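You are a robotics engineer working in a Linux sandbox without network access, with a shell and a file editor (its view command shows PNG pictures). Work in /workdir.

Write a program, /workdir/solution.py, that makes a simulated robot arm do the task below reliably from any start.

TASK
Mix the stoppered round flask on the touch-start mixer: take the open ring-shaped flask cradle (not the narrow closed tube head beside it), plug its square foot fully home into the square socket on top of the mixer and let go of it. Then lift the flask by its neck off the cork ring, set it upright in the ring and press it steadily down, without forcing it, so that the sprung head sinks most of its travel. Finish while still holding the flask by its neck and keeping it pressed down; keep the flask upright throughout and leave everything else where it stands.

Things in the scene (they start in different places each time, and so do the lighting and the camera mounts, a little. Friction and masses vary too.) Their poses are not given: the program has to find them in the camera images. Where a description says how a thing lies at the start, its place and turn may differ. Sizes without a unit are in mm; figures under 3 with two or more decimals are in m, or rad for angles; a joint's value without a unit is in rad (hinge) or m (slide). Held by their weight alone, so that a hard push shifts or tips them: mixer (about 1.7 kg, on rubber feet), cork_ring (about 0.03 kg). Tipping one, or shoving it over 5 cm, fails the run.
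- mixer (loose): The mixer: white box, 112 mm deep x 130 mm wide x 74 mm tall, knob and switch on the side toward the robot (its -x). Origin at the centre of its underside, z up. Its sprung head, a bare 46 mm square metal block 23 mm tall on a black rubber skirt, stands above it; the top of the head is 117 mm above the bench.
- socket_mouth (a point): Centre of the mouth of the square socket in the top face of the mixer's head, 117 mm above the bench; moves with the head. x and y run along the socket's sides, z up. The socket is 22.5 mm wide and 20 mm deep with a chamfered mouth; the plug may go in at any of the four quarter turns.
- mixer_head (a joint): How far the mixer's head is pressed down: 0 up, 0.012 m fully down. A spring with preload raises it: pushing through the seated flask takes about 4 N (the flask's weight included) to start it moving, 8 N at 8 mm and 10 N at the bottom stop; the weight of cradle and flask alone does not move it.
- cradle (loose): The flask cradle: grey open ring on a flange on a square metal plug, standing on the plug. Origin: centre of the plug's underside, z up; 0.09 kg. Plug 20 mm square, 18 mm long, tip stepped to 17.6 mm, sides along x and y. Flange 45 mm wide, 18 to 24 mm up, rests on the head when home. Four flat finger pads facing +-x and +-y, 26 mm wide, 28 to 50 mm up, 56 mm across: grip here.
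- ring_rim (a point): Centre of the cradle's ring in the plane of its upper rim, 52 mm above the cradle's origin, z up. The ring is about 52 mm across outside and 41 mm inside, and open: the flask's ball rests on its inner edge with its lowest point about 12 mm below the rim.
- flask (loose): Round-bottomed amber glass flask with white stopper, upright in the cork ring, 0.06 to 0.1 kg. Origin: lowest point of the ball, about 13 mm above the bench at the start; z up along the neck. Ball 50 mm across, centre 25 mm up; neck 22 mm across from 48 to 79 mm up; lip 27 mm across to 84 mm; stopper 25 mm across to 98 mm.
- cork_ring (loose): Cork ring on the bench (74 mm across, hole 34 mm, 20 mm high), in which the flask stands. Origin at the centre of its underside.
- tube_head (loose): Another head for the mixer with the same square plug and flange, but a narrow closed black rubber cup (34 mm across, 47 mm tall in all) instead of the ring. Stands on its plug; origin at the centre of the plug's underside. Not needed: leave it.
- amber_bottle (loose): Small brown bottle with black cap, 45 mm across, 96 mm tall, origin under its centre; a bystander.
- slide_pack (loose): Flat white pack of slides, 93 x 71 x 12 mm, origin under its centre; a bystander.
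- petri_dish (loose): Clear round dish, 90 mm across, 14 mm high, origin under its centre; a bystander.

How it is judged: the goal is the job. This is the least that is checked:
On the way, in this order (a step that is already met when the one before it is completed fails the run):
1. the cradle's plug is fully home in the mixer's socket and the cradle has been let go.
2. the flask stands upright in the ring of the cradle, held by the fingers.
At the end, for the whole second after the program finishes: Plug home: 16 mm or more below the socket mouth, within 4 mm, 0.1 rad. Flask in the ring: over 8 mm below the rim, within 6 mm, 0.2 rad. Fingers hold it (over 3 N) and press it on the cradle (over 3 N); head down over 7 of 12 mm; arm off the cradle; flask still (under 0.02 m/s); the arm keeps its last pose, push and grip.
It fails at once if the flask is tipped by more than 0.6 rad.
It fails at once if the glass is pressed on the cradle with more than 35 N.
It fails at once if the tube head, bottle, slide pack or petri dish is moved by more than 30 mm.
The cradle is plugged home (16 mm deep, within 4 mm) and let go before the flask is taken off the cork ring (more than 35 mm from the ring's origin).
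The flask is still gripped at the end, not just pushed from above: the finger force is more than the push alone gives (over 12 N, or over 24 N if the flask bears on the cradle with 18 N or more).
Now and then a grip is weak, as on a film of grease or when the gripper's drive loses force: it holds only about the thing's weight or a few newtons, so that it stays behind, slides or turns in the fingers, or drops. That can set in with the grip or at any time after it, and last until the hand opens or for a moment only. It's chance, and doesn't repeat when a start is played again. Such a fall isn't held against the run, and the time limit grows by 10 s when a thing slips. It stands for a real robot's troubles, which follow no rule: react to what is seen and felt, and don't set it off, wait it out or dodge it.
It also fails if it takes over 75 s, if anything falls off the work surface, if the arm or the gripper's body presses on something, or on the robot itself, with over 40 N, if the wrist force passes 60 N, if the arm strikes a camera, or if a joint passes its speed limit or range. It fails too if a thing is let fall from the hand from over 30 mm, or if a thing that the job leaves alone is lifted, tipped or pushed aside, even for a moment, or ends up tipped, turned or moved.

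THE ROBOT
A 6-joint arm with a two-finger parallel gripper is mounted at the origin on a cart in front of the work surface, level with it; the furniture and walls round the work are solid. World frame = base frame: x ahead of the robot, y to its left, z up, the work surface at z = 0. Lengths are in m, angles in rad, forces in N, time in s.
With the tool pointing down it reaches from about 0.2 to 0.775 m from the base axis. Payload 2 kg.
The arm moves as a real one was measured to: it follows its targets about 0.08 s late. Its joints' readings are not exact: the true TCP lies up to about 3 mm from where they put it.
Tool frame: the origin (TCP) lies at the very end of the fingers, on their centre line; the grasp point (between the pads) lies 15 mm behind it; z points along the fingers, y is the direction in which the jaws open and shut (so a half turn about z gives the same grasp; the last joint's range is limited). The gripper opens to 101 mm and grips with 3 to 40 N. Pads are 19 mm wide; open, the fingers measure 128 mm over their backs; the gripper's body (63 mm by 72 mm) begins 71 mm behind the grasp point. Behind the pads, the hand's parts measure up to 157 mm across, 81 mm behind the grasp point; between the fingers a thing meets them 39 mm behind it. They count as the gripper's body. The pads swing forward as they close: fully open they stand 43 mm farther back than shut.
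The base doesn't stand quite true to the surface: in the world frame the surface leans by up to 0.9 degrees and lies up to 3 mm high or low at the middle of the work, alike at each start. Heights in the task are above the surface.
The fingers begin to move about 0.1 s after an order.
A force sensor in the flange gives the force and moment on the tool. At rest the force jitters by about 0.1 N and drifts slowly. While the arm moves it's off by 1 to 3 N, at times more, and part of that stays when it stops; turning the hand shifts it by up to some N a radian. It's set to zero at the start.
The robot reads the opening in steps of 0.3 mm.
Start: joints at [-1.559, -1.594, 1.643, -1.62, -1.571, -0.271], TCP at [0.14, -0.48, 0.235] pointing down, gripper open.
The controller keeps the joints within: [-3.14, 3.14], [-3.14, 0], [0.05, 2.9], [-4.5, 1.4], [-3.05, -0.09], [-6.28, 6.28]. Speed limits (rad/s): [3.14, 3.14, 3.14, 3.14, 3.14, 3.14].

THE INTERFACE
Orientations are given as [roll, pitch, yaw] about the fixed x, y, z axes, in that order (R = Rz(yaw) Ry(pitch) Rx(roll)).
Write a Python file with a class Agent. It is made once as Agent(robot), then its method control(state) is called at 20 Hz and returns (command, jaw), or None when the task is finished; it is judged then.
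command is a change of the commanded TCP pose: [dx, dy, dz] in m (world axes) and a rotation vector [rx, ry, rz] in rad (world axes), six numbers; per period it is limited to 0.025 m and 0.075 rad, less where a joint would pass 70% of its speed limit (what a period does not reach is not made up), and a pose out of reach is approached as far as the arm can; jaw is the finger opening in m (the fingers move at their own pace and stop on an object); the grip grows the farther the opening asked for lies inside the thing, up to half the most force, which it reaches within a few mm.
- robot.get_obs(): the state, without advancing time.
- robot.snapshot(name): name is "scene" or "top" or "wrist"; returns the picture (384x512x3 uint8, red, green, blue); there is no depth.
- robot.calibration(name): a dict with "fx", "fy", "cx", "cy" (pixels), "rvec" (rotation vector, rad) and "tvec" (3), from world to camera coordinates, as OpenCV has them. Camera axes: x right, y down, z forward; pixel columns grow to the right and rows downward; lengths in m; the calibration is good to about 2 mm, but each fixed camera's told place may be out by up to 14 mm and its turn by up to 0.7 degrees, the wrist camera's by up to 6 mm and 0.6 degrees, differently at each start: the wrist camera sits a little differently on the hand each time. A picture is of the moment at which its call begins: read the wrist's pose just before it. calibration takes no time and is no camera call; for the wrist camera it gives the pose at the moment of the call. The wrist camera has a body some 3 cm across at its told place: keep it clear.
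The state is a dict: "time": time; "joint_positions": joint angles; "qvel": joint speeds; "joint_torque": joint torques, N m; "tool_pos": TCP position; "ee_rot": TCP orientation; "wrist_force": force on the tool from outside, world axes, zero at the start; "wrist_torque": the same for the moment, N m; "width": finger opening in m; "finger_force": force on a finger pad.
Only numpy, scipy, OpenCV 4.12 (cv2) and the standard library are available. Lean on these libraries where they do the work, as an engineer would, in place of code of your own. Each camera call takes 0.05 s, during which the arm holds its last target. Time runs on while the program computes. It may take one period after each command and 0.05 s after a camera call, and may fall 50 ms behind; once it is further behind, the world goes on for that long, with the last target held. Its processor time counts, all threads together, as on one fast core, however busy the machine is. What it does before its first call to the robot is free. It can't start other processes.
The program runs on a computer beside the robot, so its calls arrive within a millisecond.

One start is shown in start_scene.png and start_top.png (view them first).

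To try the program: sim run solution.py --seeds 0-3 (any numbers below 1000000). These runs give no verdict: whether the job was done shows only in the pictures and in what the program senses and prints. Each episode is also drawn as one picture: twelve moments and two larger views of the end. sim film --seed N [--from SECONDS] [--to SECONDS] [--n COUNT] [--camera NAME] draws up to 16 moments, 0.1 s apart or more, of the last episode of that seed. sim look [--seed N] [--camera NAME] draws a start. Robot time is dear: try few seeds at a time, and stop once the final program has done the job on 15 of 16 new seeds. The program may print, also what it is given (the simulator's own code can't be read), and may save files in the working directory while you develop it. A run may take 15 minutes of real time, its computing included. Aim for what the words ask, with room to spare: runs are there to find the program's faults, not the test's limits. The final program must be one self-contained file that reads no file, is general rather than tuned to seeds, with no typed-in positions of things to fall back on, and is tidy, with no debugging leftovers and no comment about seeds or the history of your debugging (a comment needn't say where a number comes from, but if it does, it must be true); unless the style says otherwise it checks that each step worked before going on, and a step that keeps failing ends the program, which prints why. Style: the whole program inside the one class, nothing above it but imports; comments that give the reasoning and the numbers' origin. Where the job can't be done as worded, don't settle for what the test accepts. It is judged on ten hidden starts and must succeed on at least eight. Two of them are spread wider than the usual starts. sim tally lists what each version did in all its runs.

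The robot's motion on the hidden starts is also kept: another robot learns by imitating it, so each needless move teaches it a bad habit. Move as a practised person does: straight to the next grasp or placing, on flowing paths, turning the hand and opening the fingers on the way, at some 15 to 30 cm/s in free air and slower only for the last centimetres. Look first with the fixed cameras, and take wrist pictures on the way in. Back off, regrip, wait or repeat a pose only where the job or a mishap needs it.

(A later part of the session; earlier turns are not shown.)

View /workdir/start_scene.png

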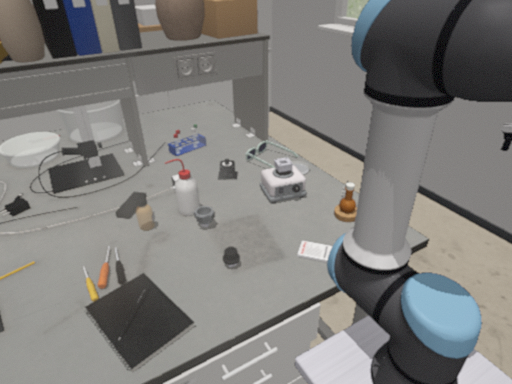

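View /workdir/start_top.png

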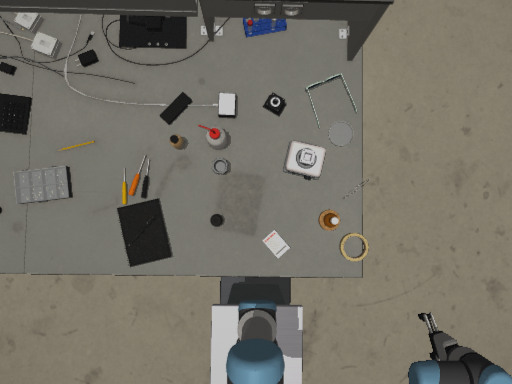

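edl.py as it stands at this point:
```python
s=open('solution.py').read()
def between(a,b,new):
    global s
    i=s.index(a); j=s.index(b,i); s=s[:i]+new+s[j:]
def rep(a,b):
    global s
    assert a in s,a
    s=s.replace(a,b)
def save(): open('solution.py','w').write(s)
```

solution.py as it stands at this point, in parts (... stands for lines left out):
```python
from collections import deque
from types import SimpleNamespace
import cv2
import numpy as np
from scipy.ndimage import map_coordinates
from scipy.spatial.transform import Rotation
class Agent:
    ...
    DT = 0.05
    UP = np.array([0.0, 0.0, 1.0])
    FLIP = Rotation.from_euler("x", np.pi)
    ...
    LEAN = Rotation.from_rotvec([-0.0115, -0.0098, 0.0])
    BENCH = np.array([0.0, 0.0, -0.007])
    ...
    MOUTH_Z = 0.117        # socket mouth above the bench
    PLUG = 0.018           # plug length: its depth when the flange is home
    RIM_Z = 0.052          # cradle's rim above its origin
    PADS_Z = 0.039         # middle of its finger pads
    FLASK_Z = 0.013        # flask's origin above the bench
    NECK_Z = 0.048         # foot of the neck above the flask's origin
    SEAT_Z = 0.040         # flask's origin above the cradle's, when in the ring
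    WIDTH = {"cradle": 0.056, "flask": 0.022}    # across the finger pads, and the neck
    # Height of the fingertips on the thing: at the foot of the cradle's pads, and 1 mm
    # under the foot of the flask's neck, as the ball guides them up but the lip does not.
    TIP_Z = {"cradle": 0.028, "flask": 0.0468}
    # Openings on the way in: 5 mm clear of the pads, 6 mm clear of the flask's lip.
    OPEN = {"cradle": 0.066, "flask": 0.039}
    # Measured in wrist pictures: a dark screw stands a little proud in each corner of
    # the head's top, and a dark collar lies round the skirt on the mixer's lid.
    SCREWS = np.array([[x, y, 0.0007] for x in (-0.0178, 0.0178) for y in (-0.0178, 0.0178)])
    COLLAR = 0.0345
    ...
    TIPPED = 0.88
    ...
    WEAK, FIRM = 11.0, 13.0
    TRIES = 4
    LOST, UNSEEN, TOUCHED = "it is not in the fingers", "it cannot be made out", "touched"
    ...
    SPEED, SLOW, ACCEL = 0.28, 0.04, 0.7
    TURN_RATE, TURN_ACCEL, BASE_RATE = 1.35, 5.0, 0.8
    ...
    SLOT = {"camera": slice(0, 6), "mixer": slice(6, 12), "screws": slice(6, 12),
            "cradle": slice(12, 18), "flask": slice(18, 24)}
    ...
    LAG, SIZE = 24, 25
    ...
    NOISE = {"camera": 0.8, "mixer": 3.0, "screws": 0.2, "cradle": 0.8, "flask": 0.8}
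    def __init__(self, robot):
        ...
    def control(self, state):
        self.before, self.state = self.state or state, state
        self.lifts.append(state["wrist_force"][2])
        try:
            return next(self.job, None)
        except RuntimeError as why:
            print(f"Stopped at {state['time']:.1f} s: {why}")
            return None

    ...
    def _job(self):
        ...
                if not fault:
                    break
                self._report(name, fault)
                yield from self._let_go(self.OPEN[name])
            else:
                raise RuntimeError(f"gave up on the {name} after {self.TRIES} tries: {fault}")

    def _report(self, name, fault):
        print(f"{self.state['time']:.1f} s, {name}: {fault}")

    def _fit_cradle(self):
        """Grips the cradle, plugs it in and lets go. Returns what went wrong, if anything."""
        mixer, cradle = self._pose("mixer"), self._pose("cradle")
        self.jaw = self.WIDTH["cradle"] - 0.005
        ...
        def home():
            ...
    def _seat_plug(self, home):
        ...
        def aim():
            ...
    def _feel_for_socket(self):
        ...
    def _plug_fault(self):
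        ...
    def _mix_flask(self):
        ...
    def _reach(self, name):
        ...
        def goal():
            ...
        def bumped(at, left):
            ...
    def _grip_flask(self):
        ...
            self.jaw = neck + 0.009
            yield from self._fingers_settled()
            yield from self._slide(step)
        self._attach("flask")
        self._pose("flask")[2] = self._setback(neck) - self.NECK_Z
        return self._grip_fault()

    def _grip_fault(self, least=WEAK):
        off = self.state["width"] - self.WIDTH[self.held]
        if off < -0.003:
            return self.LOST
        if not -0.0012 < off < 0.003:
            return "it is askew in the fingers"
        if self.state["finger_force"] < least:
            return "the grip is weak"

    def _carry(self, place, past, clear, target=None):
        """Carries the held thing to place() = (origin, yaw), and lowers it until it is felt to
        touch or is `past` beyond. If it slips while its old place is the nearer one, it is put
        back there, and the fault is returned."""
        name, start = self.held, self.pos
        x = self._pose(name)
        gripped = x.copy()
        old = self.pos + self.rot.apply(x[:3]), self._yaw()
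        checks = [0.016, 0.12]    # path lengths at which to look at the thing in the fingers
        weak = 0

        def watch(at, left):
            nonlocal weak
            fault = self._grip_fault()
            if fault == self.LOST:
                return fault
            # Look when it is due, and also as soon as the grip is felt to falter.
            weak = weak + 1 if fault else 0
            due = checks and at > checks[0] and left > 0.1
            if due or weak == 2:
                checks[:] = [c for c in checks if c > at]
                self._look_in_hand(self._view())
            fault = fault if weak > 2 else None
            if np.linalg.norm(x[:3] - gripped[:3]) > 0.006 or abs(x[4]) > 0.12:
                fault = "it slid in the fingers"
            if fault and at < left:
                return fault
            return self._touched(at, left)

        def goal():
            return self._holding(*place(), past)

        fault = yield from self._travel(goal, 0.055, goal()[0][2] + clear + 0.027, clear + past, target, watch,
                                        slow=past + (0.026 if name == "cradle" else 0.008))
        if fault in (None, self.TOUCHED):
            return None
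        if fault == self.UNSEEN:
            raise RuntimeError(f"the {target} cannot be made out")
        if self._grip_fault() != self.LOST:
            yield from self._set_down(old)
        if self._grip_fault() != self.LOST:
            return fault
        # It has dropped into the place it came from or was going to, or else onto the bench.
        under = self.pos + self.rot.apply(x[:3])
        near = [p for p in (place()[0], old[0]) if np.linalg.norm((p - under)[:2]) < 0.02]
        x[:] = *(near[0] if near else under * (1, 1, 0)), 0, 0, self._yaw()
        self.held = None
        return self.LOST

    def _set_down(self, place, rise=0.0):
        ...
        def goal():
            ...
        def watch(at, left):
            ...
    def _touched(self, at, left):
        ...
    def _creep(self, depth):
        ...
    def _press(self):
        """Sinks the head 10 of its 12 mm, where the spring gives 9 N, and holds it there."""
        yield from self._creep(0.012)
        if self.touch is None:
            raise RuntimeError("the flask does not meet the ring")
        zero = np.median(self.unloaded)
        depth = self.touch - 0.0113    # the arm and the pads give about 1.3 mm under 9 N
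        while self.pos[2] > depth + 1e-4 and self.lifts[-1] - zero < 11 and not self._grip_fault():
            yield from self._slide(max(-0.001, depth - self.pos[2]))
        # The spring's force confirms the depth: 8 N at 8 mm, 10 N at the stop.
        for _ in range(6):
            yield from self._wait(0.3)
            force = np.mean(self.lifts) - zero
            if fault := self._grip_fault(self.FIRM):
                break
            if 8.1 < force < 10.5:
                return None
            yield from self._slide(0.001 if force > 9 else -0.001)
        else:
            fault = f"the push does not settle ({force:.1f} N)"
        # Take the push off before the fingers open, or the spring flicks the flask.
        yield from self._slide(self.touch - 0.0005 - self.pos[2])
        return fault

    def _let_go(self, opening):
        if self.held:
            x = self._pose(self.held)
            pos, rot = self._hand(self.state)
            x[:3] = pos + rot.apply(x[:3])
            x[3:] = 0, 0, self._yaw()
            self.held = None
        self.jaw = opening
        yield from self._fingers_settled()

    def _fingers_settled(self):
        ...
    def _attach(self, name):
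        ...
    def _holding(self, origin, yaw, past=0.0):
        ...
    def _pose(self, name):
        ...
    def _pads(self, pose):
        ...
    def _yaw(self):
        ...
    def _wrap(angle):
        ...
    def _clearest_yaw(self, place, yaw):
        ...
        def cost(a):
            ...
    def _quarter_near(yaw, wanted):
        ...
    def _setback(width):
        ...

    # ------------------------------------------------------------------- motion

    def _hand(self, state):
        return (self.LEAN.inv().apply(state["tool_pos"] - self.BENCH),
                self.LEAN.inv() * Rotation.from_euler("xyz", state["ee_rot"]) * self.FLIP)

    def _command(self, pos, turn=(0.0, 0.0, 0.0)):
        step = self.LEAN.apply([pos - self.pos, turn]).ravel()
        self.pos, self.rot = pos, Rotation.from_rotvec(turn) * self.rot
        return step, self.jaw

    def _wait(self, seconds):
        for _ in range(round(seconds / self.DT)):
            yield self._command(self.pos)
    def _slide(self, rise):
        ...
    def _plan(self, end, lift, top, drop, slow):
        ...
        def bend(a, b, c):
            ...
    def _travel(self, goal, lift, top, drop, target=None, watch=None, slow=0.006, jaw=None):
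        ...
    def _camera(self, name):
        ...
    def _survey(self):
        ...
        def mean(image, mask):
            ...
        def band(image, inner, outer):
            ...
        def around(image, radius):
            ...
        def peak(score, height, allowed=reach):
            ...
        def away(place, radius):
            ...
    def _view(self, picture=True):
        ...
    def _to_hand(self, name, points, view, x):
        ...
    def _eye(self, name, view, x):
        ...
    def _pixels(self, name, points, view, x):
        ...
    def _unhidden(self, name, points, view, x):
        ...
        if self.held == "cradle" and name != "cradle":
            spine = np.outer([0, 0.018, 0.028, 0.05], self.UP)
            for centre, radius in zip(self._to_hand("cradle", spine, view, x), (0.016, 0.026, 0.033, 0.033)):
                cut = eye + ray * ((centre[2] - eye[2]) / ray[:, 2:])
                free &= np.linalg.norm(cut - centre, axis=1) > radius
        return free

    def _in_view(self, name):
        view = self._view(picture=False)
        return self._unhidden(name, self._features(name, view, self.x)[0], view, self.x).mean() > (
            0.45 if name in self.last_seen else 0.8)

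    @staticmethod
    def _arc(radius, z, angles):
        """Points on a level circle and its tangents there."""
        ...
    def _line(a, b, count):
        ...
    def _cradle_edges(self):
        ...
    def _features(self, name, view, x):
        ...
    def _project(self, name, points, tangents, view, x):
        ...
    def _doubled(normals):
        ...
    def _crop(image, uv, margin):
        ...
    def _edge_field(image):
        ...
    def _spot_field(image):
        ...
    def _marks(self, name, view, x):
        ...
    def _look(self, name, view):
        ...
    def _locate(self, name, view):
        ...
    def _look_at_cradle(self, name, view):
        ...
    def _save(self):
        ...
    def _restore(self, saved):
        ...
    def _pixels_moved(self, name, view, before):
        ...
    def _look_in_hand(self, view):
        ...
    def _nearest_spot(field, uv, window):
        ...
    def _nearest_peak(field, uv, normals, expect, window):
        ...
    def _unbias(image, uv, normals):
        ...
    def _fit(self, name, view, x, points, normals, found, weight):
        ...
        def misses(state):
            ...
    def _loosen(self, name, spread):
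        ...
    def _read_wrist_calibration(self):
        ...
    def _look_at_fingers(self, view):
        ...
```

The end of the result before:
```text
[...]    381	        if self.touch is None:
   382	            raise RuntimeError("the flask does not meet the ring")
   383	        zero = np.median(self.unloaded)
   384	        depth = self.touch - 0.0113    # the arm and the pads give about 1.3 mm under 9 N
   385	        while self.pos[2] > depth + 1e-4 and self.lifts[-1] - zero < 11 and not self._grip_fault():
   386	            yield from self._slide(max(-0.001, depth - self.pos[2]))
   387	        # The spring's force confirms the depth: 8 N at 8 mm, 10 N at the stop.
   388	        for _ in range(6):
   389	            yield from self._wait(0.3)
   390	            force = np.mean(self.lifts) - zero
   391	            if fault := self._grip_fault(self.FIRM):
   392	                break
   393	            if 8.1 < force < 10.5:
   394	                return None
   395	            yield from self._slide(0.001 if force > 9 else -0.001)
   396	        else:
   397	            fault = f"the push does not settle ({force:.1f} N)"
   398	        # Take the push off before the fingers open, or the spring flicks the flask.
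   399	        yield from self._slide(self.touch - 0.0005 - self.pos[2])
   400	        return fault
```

```bash
cd /workdir && cat > e6.py <<'E'
from edl import *
rep('''        name, start = self.held, self.pos
''','''        name = self.held
''')
rep('"flask": 0.0468}','"flask": 0.047}')
rep('''                return None
            yield from self._slide(0.001 if force > 9 else -0.001)''','''                self._report("flask", f"held with {self.state['finger_force']:.1f} N and pressed with {force:.1f} N, "
                                      f"{1000 * (self.touch - self._hand(self.state)[0][2]):.1f} mm past first contact")
                return None
            yield from self._slide(np.clip(0.001 * (force - 9), -0.004, 0.001))''')
rep('''        yield from self._slide(self.touch - 0.0005 - self.pos[2])''','''        yield from self._slide(min(self.touch - 0.0005 - self.pos[2], 0.011))''')
rep('''    def _report(self, name, fault):
        print(f"{self.state['time']:.1f} s, {name}: {fault}")''','''    def _report(self, name, news):
        print(f"{self.state['time']:.1f} s, {name}: {news}")''')
rep('''    def _grip_fault(self, least=WEAK):
''','''    def _grip_fault(self, least=WEAK):
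        """What the opening and the finger force show to be wrong with the grip, if anything."""
''')
rep('''    def _let_go(self, opening):
''','''    def _let_go(self, opening):
        """Opens the fingers; a held thing's pose goes back to the bench's frame."""
''')
rep('''    def _in_view(self, name):
''','''    def _in_view(self, name):
        """Whether a picture is worth taking now; a first look needs more of the thing."""
''')
rep('''    def _command(self, pos, turn=(0.0, 0.0, 0.0)):
''','''    def _command(self, pos, turn=(0.0, 0.0, 0.0)):
        """The command, in world axes, that takes the hand to `pos` and turns it by `turn`."""
''')
save()
E
python3 e6.py; awk 'length>120{print FILENAME": "FNR": "length}' solution.py; python3 -m pyflakes solution.py 2>&1 | head; grep -n "dbg\|seed" solution.py; sim run solution.py --seeds 200-203
```

```text
seed 200: ran (14.05 s)
  peaks (forces smoothed over 0.04 s; joint_speed as a share of its limit): {'wrist_N': 8.72, 'joint_speed': 0.47}
  printed:
    12.8 s, flask: held with 16.1 N and pressed with 9.6 N, 10.5 mm past first contact
seed 201: ran (14.85 s)
  peaks (forces smoothed over 0.04 s; joint_speed as a share of its limit): {'wrist_N': 8.16, 'joint_speed': 0.4}
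  printed:
    13.6 s, flask: held with 15.9 N and pressed with 9.0 N, 10.5 mm past first contact
seed 202: ran (15.2 s)
  peaks (forces smoothed over 0.04 s; joint_speed as a share of its limit): {'wrist_N': 8.93, 'joint_speed': 0.3}
  printed:
    13.9 s, flask: held with 15.2 N and pressed with 9.2 N, 10.5 mm past first contact
seed 203: ran (13.65 s)
  peaks (forces smoothed over 0.04 s; joint_speed as a share of its limit): {'wrist_N': 8.11, 'joint_speed': 0.36}
  printed:
    12.3 s, flask: held with 16.0 N and pressed with 8.8 N, 10.5 mm past first contact
seed 200 drawn, picture: /workdir/pics/film_44_200.png
seed 201 drawn, picture: /workdir/pics/film_44_201.png
seed 202 drawn, picture: /workdir/pics/film_44_202.png
seed 203 drawn, picture: /workdir/pics/film_44_203.png
4 run
```

View /workdir/pics/film_44_200.png

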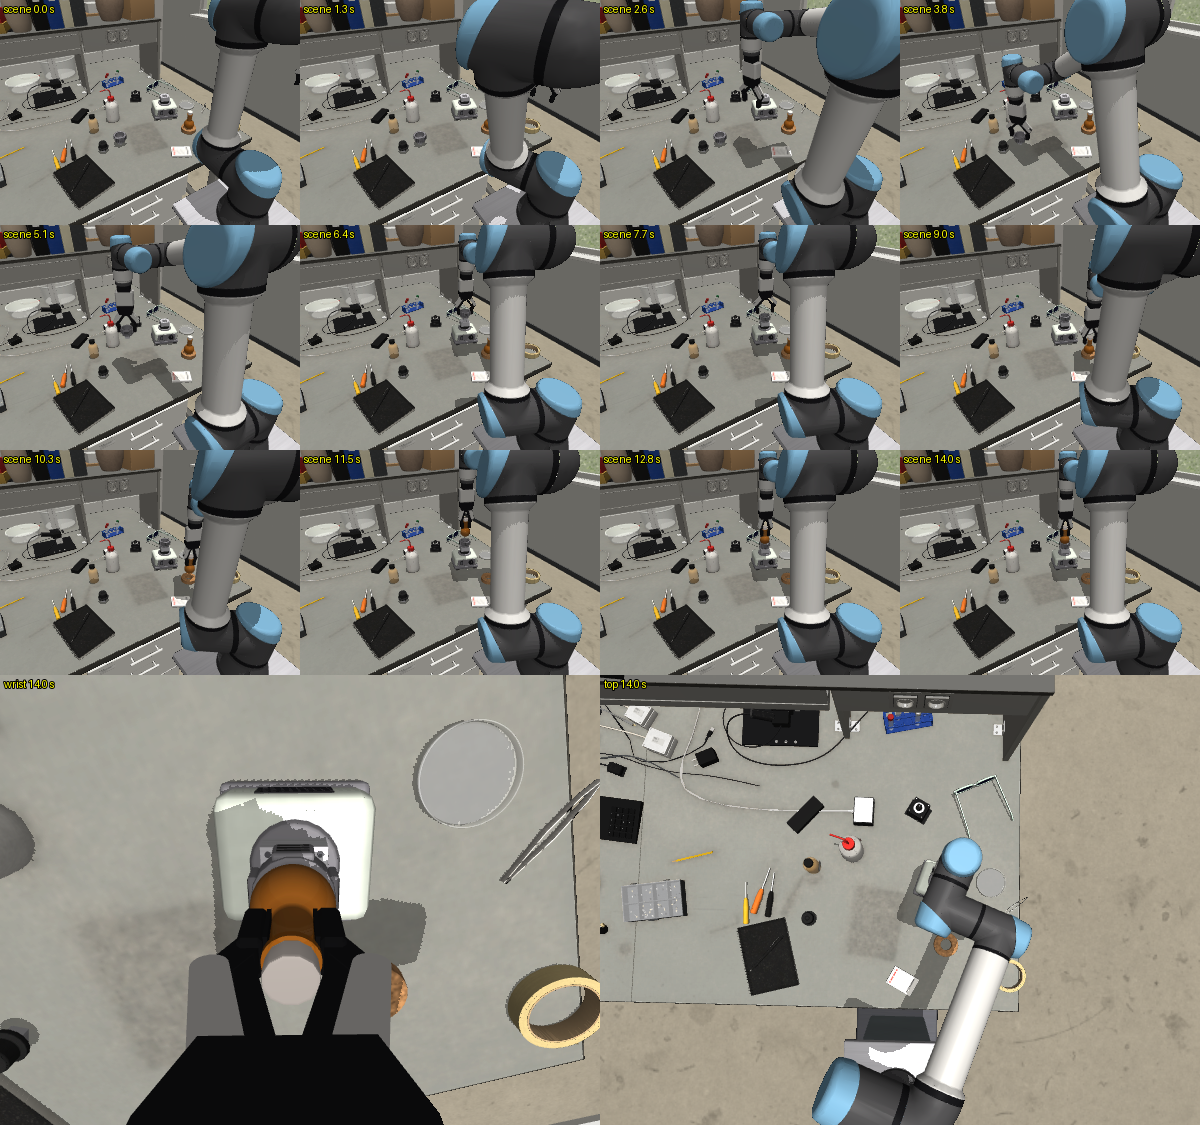

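```bash
cd /workdir && for s in 204-207 208-211; do sim run solution.py --seeds $s | grep -v "drawn\|printed" | sed 's/(forces.*limit)//'; done
```

```text
seed 204: ran (14.1 s)
  peaks : {'wrist_N': 8.34, 'joint_speed': 0.47}
    12.8 s, flask: held with 15.3 N and pressed with 9.5 N, 10.4 mm past first contact
seed 205: ran (13.6 s)
  peaks : {'wrist_N': 8.35, 'joint_speed': 0.36}
    12.3 s, flask: held with 22.1 N and pressed with 9.1 N, 10.4 mm past first contact
seed 206: ran (14.55 s)
  peaks : {'wrist_N': 8.18, 'joint_speed': 0.38}
    13.2 s, flask: held with 16.0 N and pressed with 8.9 N, 10.4 mm past first contact
seed 207: ran (14.75 s)
  peaks : {'wrist_N': 8.32, 'joint_speed': 0.45}
    13.4 s, flask: held with 15.6 N and pressed with 8.8 N, 10.5 mm past first contact
4 run
seed 208: ran (14.75 s)
  peaks : {'wrist_N': 8.46, 'joint_speed': 0.28}
    13.4 s, flask: held with 15.3 N and pressed with 9.6 N, 10.4 mm past first contact
seed 209: ran (14.65 s)
  peaks : {'wrist_N': 8.23, 'joint_speed': 0.31}
    13.3 s, flask: held with 16.6 N and pressed with 9.5 N, 10.7 mm past first contact
seed 210: ran (13.2 s)
  peaks : {'wrist_N': 8.98, 'joint_speed': 0.42}
    11.9 s, flask: held with 17.0 N and pressed with 9.5 N, 10.6 mm past first contact
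seed 211: ran (14.1 s)
  peaks : {'wrist_N': 8.6, 'joint_speed': 0.45}
    12.8 s, flask: held with 15.9 N and pressed with 9.6 N, 10.5 mm past first contact
4 run
```

```bash
cd /workdir && sim run solution.py --seeds 212-215 | grep -v "drawn\|printed" | sed 's/(forces.*limit)//'; python3 - <<'E'
import cv2,glob,numpy as np
o=[]
for s in range(200,216):
    f=sorted(glob.glob(f'/workdir/pics/film_*_{s}.png'))[-1]
    im=cv2.imread(f)[675:,:600][60:380,120:480].copy(); cv2.putText(im,str(s),(5,22),0,.7,(0,255,255),2); o.append(im)
cv2.imwrite('/workdir/d/ends.png',np.vstack([np.hstack(o[i:i+4]) for i in range(0,16,4)]))
E
sim tally
```

View /workdir/d/ends.png

```text
seed 212: ran (14.85 s)
  peaks : {'wrist_N': 8.3, 'joint_speed': 0.28}
    13.6 s, flask: held with 16.5 N and pressed with 9.3 N, 10.4 mm past first contact
seed 213: ran (15.45 s)
  peaks : {'wrist_N': 8.52, 'joint_speed': 0.48}
    11.7 s, flask: the grip is weak
    14.2 s, flask: held with 16.5 N and pressed with 8.9 N, 10.7 mm past first contact
seed 214: ran (14.4 s)
  peaks : {'wrist_N': 8.7, 'joint_speed': 0.28}
    13.1 s, flask: held with 15.6 N and pressed with 9.3 N, 10.5 mm past first contact
seed 215: ran (14.6 s)
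  peaks : {'wrist_N': 8.49, 'joint_speed': 0.35}
    13.3 s, flask: held with 22.1 N and pressed with 8.9 N, 10.3 mm past first contact
4 run
versions 1-3: 3 runs
version 4, exp.py: 1 runs, on seeds 1; peak wrist force 13 N, highest fall 0 mm, largest shift of a thing to be left alone 1 mm
version 5, dev.py: 4 runs, on seeds 2-5; peak wrist force 8 N, highest fall 0 mm, largest shift of a thing to be left alone 0 mm
version 6, dev.py: 4 runs, on seeds 2,4,6-7; peak wrist force 8 N, highest fall 1 mm, largest shift of a thing to be left alone 0 mm
version 7, dev.py: 12 runs, on seeds 8-19; peak wrist force 10 N, highest fall 131 mm, largest shift of a thing to be left alone 11 mm
version 8, dev.py: 6 runs, on seeds 8-9,11,15,18-19; peak wrist force 26 N, highest fall 1 mm, largest shift of a thing to be left alone 1 mm
version 9, dev.py: 4 runs, on seeds 11,15,19-20; peak wrist force 8 N, highest fall 1 mm, largest shift of a thing to be left alone 0 mm
version 10, dev.py: 1 runs, on seeds 21; peak wrist force 8 N, highest fall 0 mm, largest shift of a thing to be left alone 0 mm
version 11, dev.py: 1 runs, on seeds 22; peak wrist force 8 N, highest fall 0 mm, largest shift of a thing to be left alone 0 mm
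version 12, dev.py: 1 runs, on seeds 23; peak wrist force 8 N, highest fall 9 mm, largest shift of a thing to be left alone 0 mm
version 13, dev.py: 1 runs, on seeds 24; peak wrist force 8 N, highest fall 95 mm, largest shift of a thing to be left alone 0 mm
version 14, dev.py: 2 runs, on seeds 24-25; peak wrist force 23 N, highest fall 95 mm, largest shift of a thing to be left alone 60 mm
version 15, solution.py as it stands: 16 runs, on seeds 200-215; peak wrist force 9 N, highest fall 1 mm, largest shift of a thing to be left alone 0 mm
```

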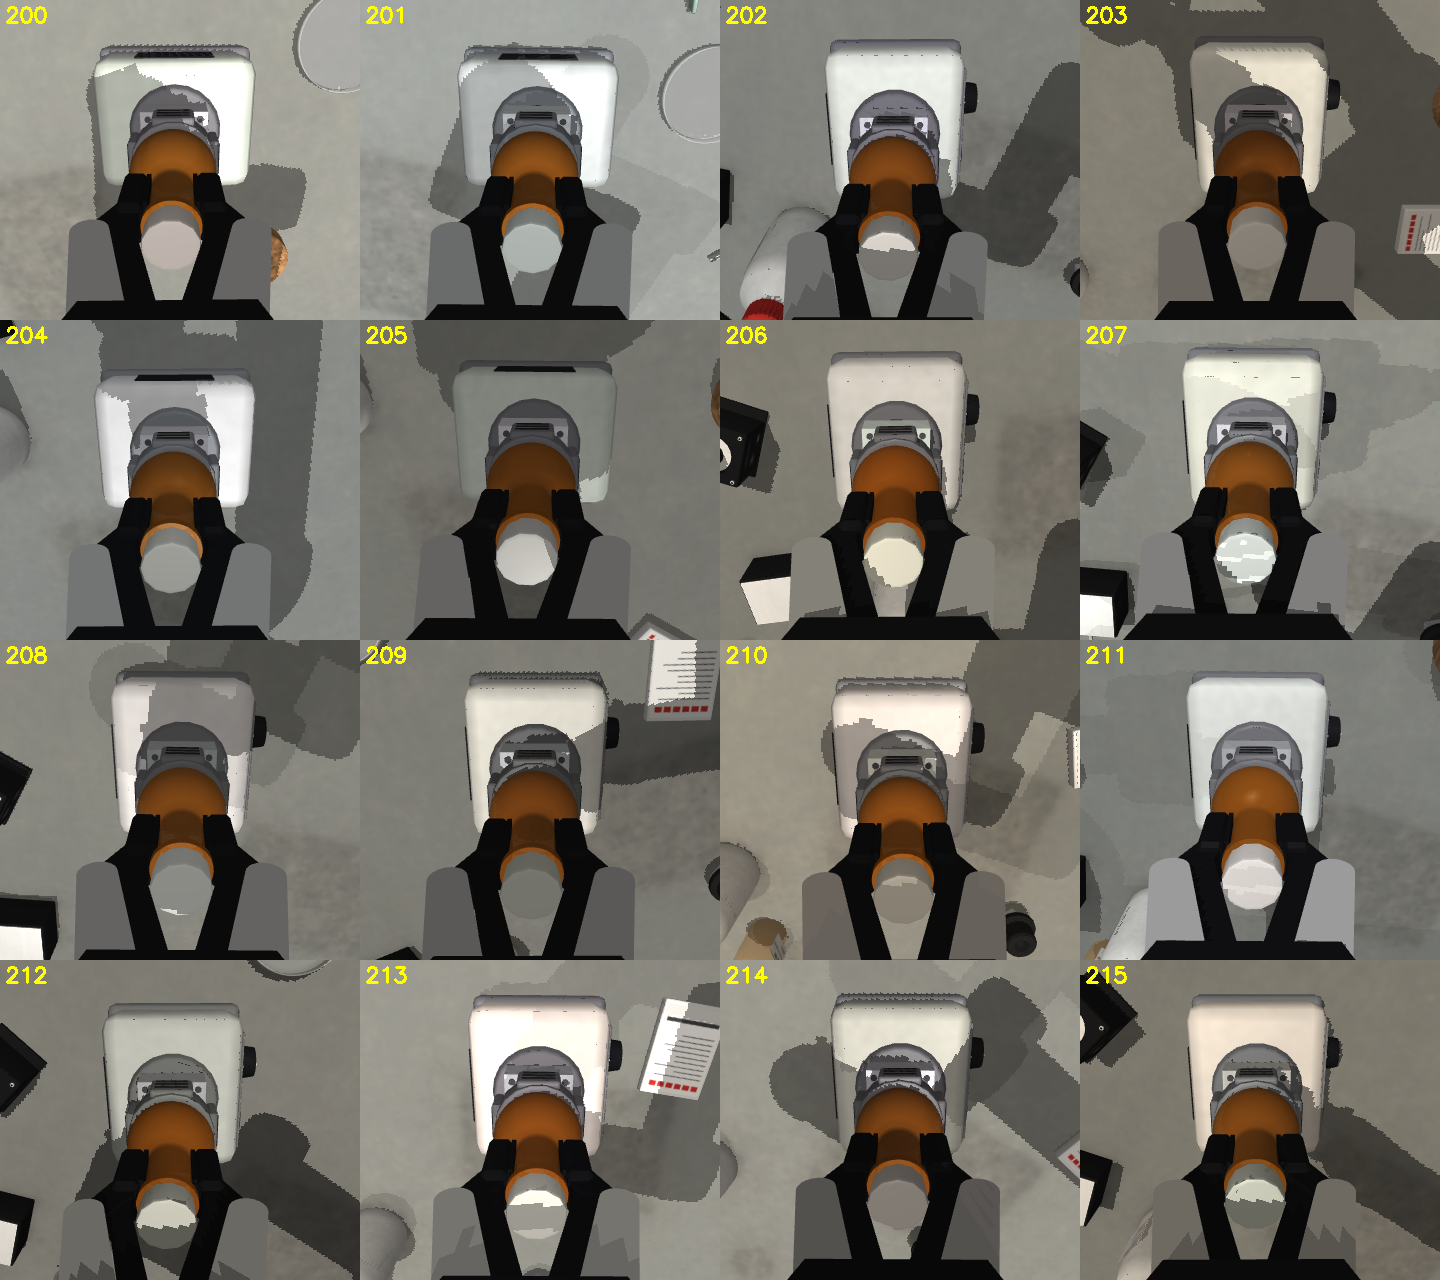

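```bash
cd /workdir && sim film --seed 25 --from 5.1 --to 9.6 --n 8 --camera top; sim film --seed 24 --from 5.1 --to 9.6 --n 8 --camera top; ls -t pics | head -3; python3 - <<'E'
import cv2,glob,os,numpy as np
f=sorted(glob.glob('/workdir/pics/part_*'),key=os.path.getmtime)[-2:]
cv2.imwrite('/workdir/d/z.png',np.vstack([cv2.imread(x) for x in f])); print(f)
E
```

View /workdir/d/z.png

View /workdir/pics/part_1_25.png

```text
picture: /workdir/pics/part_2_25.png
picture: /workdir/pics/part_3_24.png
part_3_24.png
part_2_25.png
film_56_215.png
['/workdir/pics/part_2_25.png', '/workdir/pics/part_3_24.png']
```

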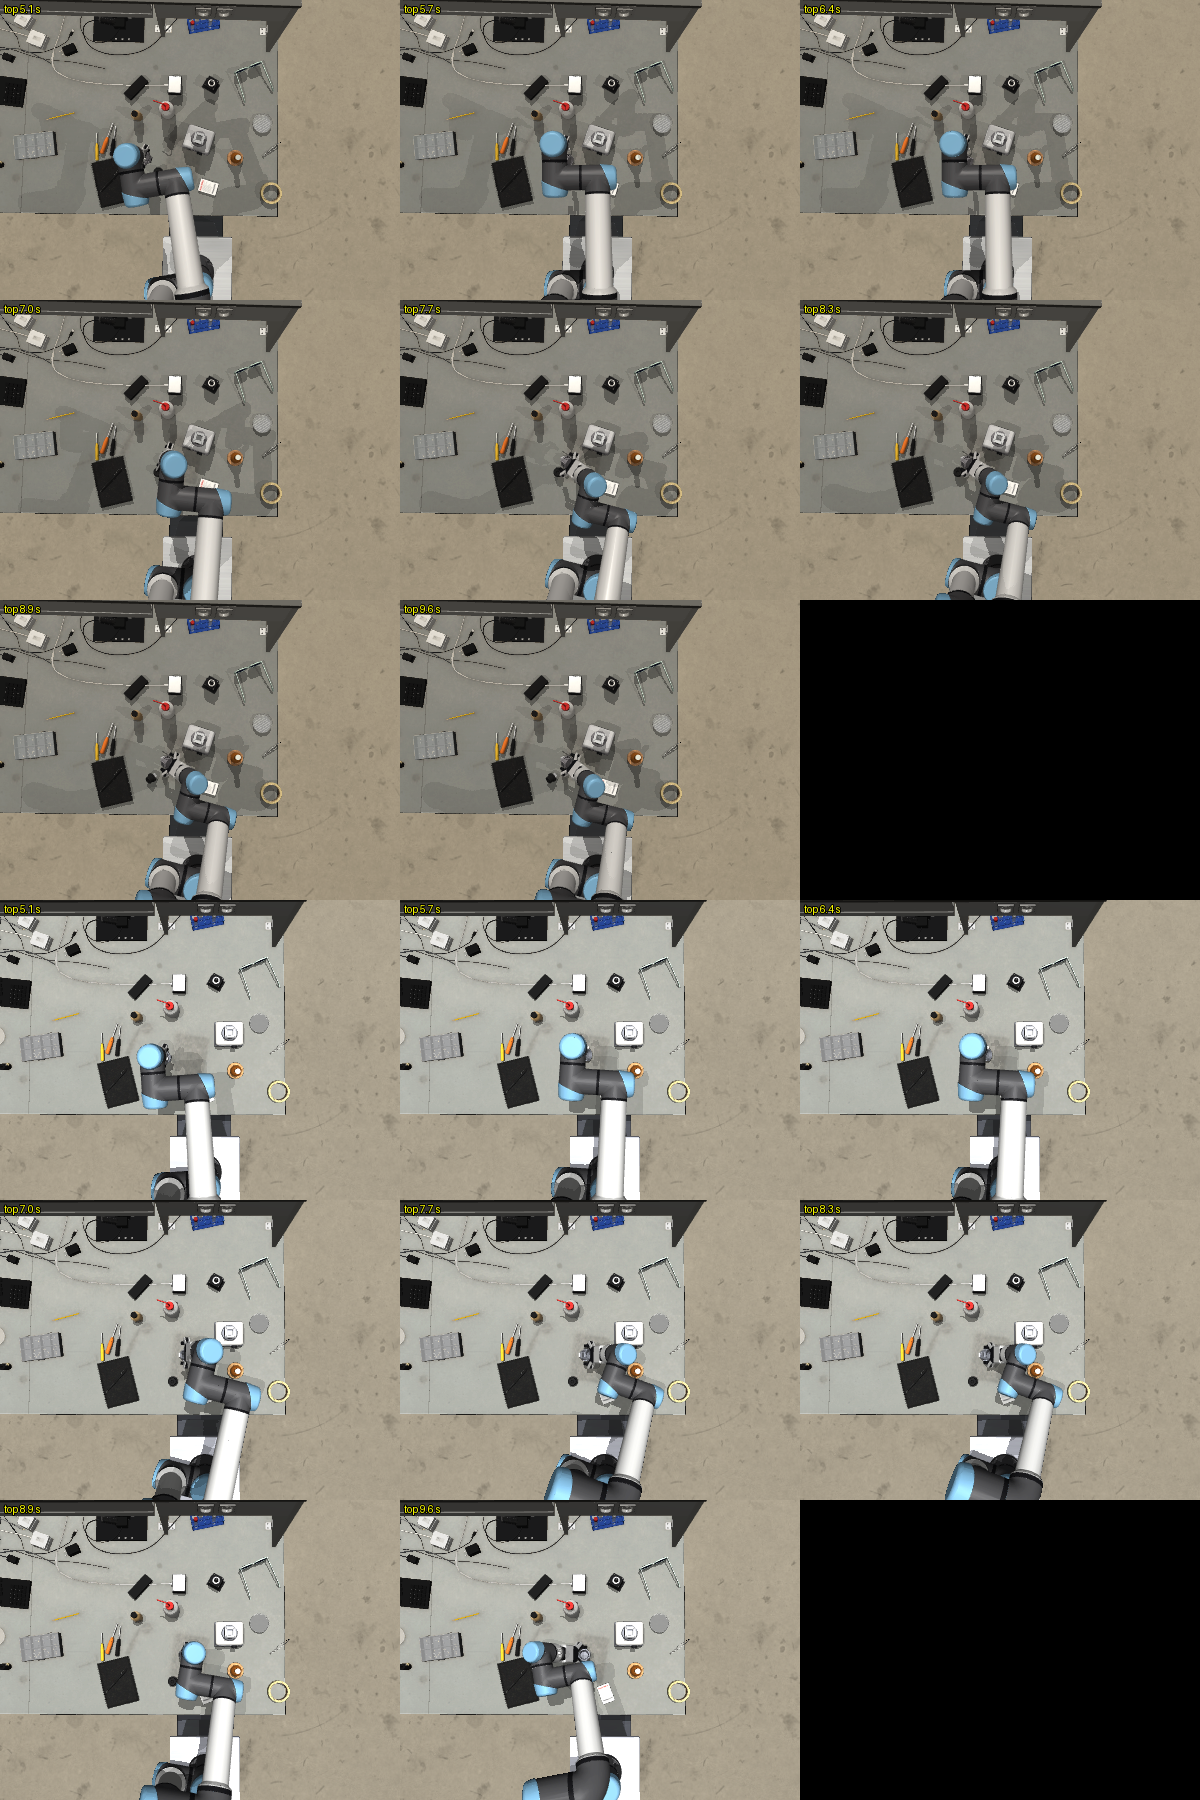

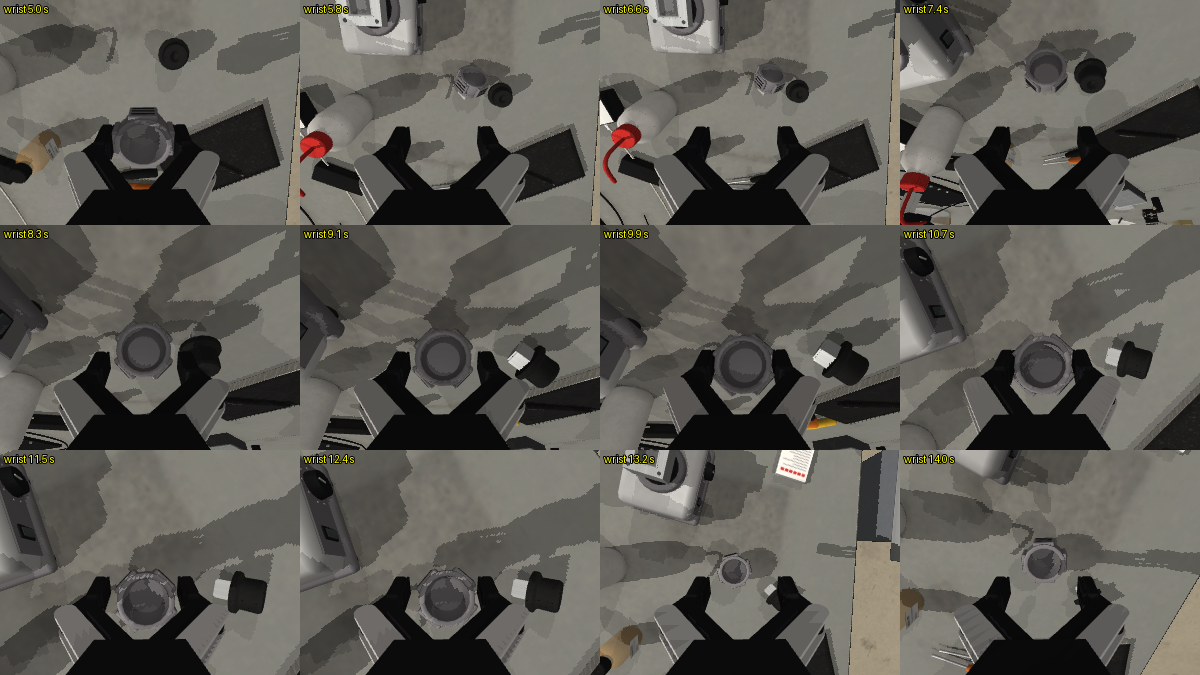

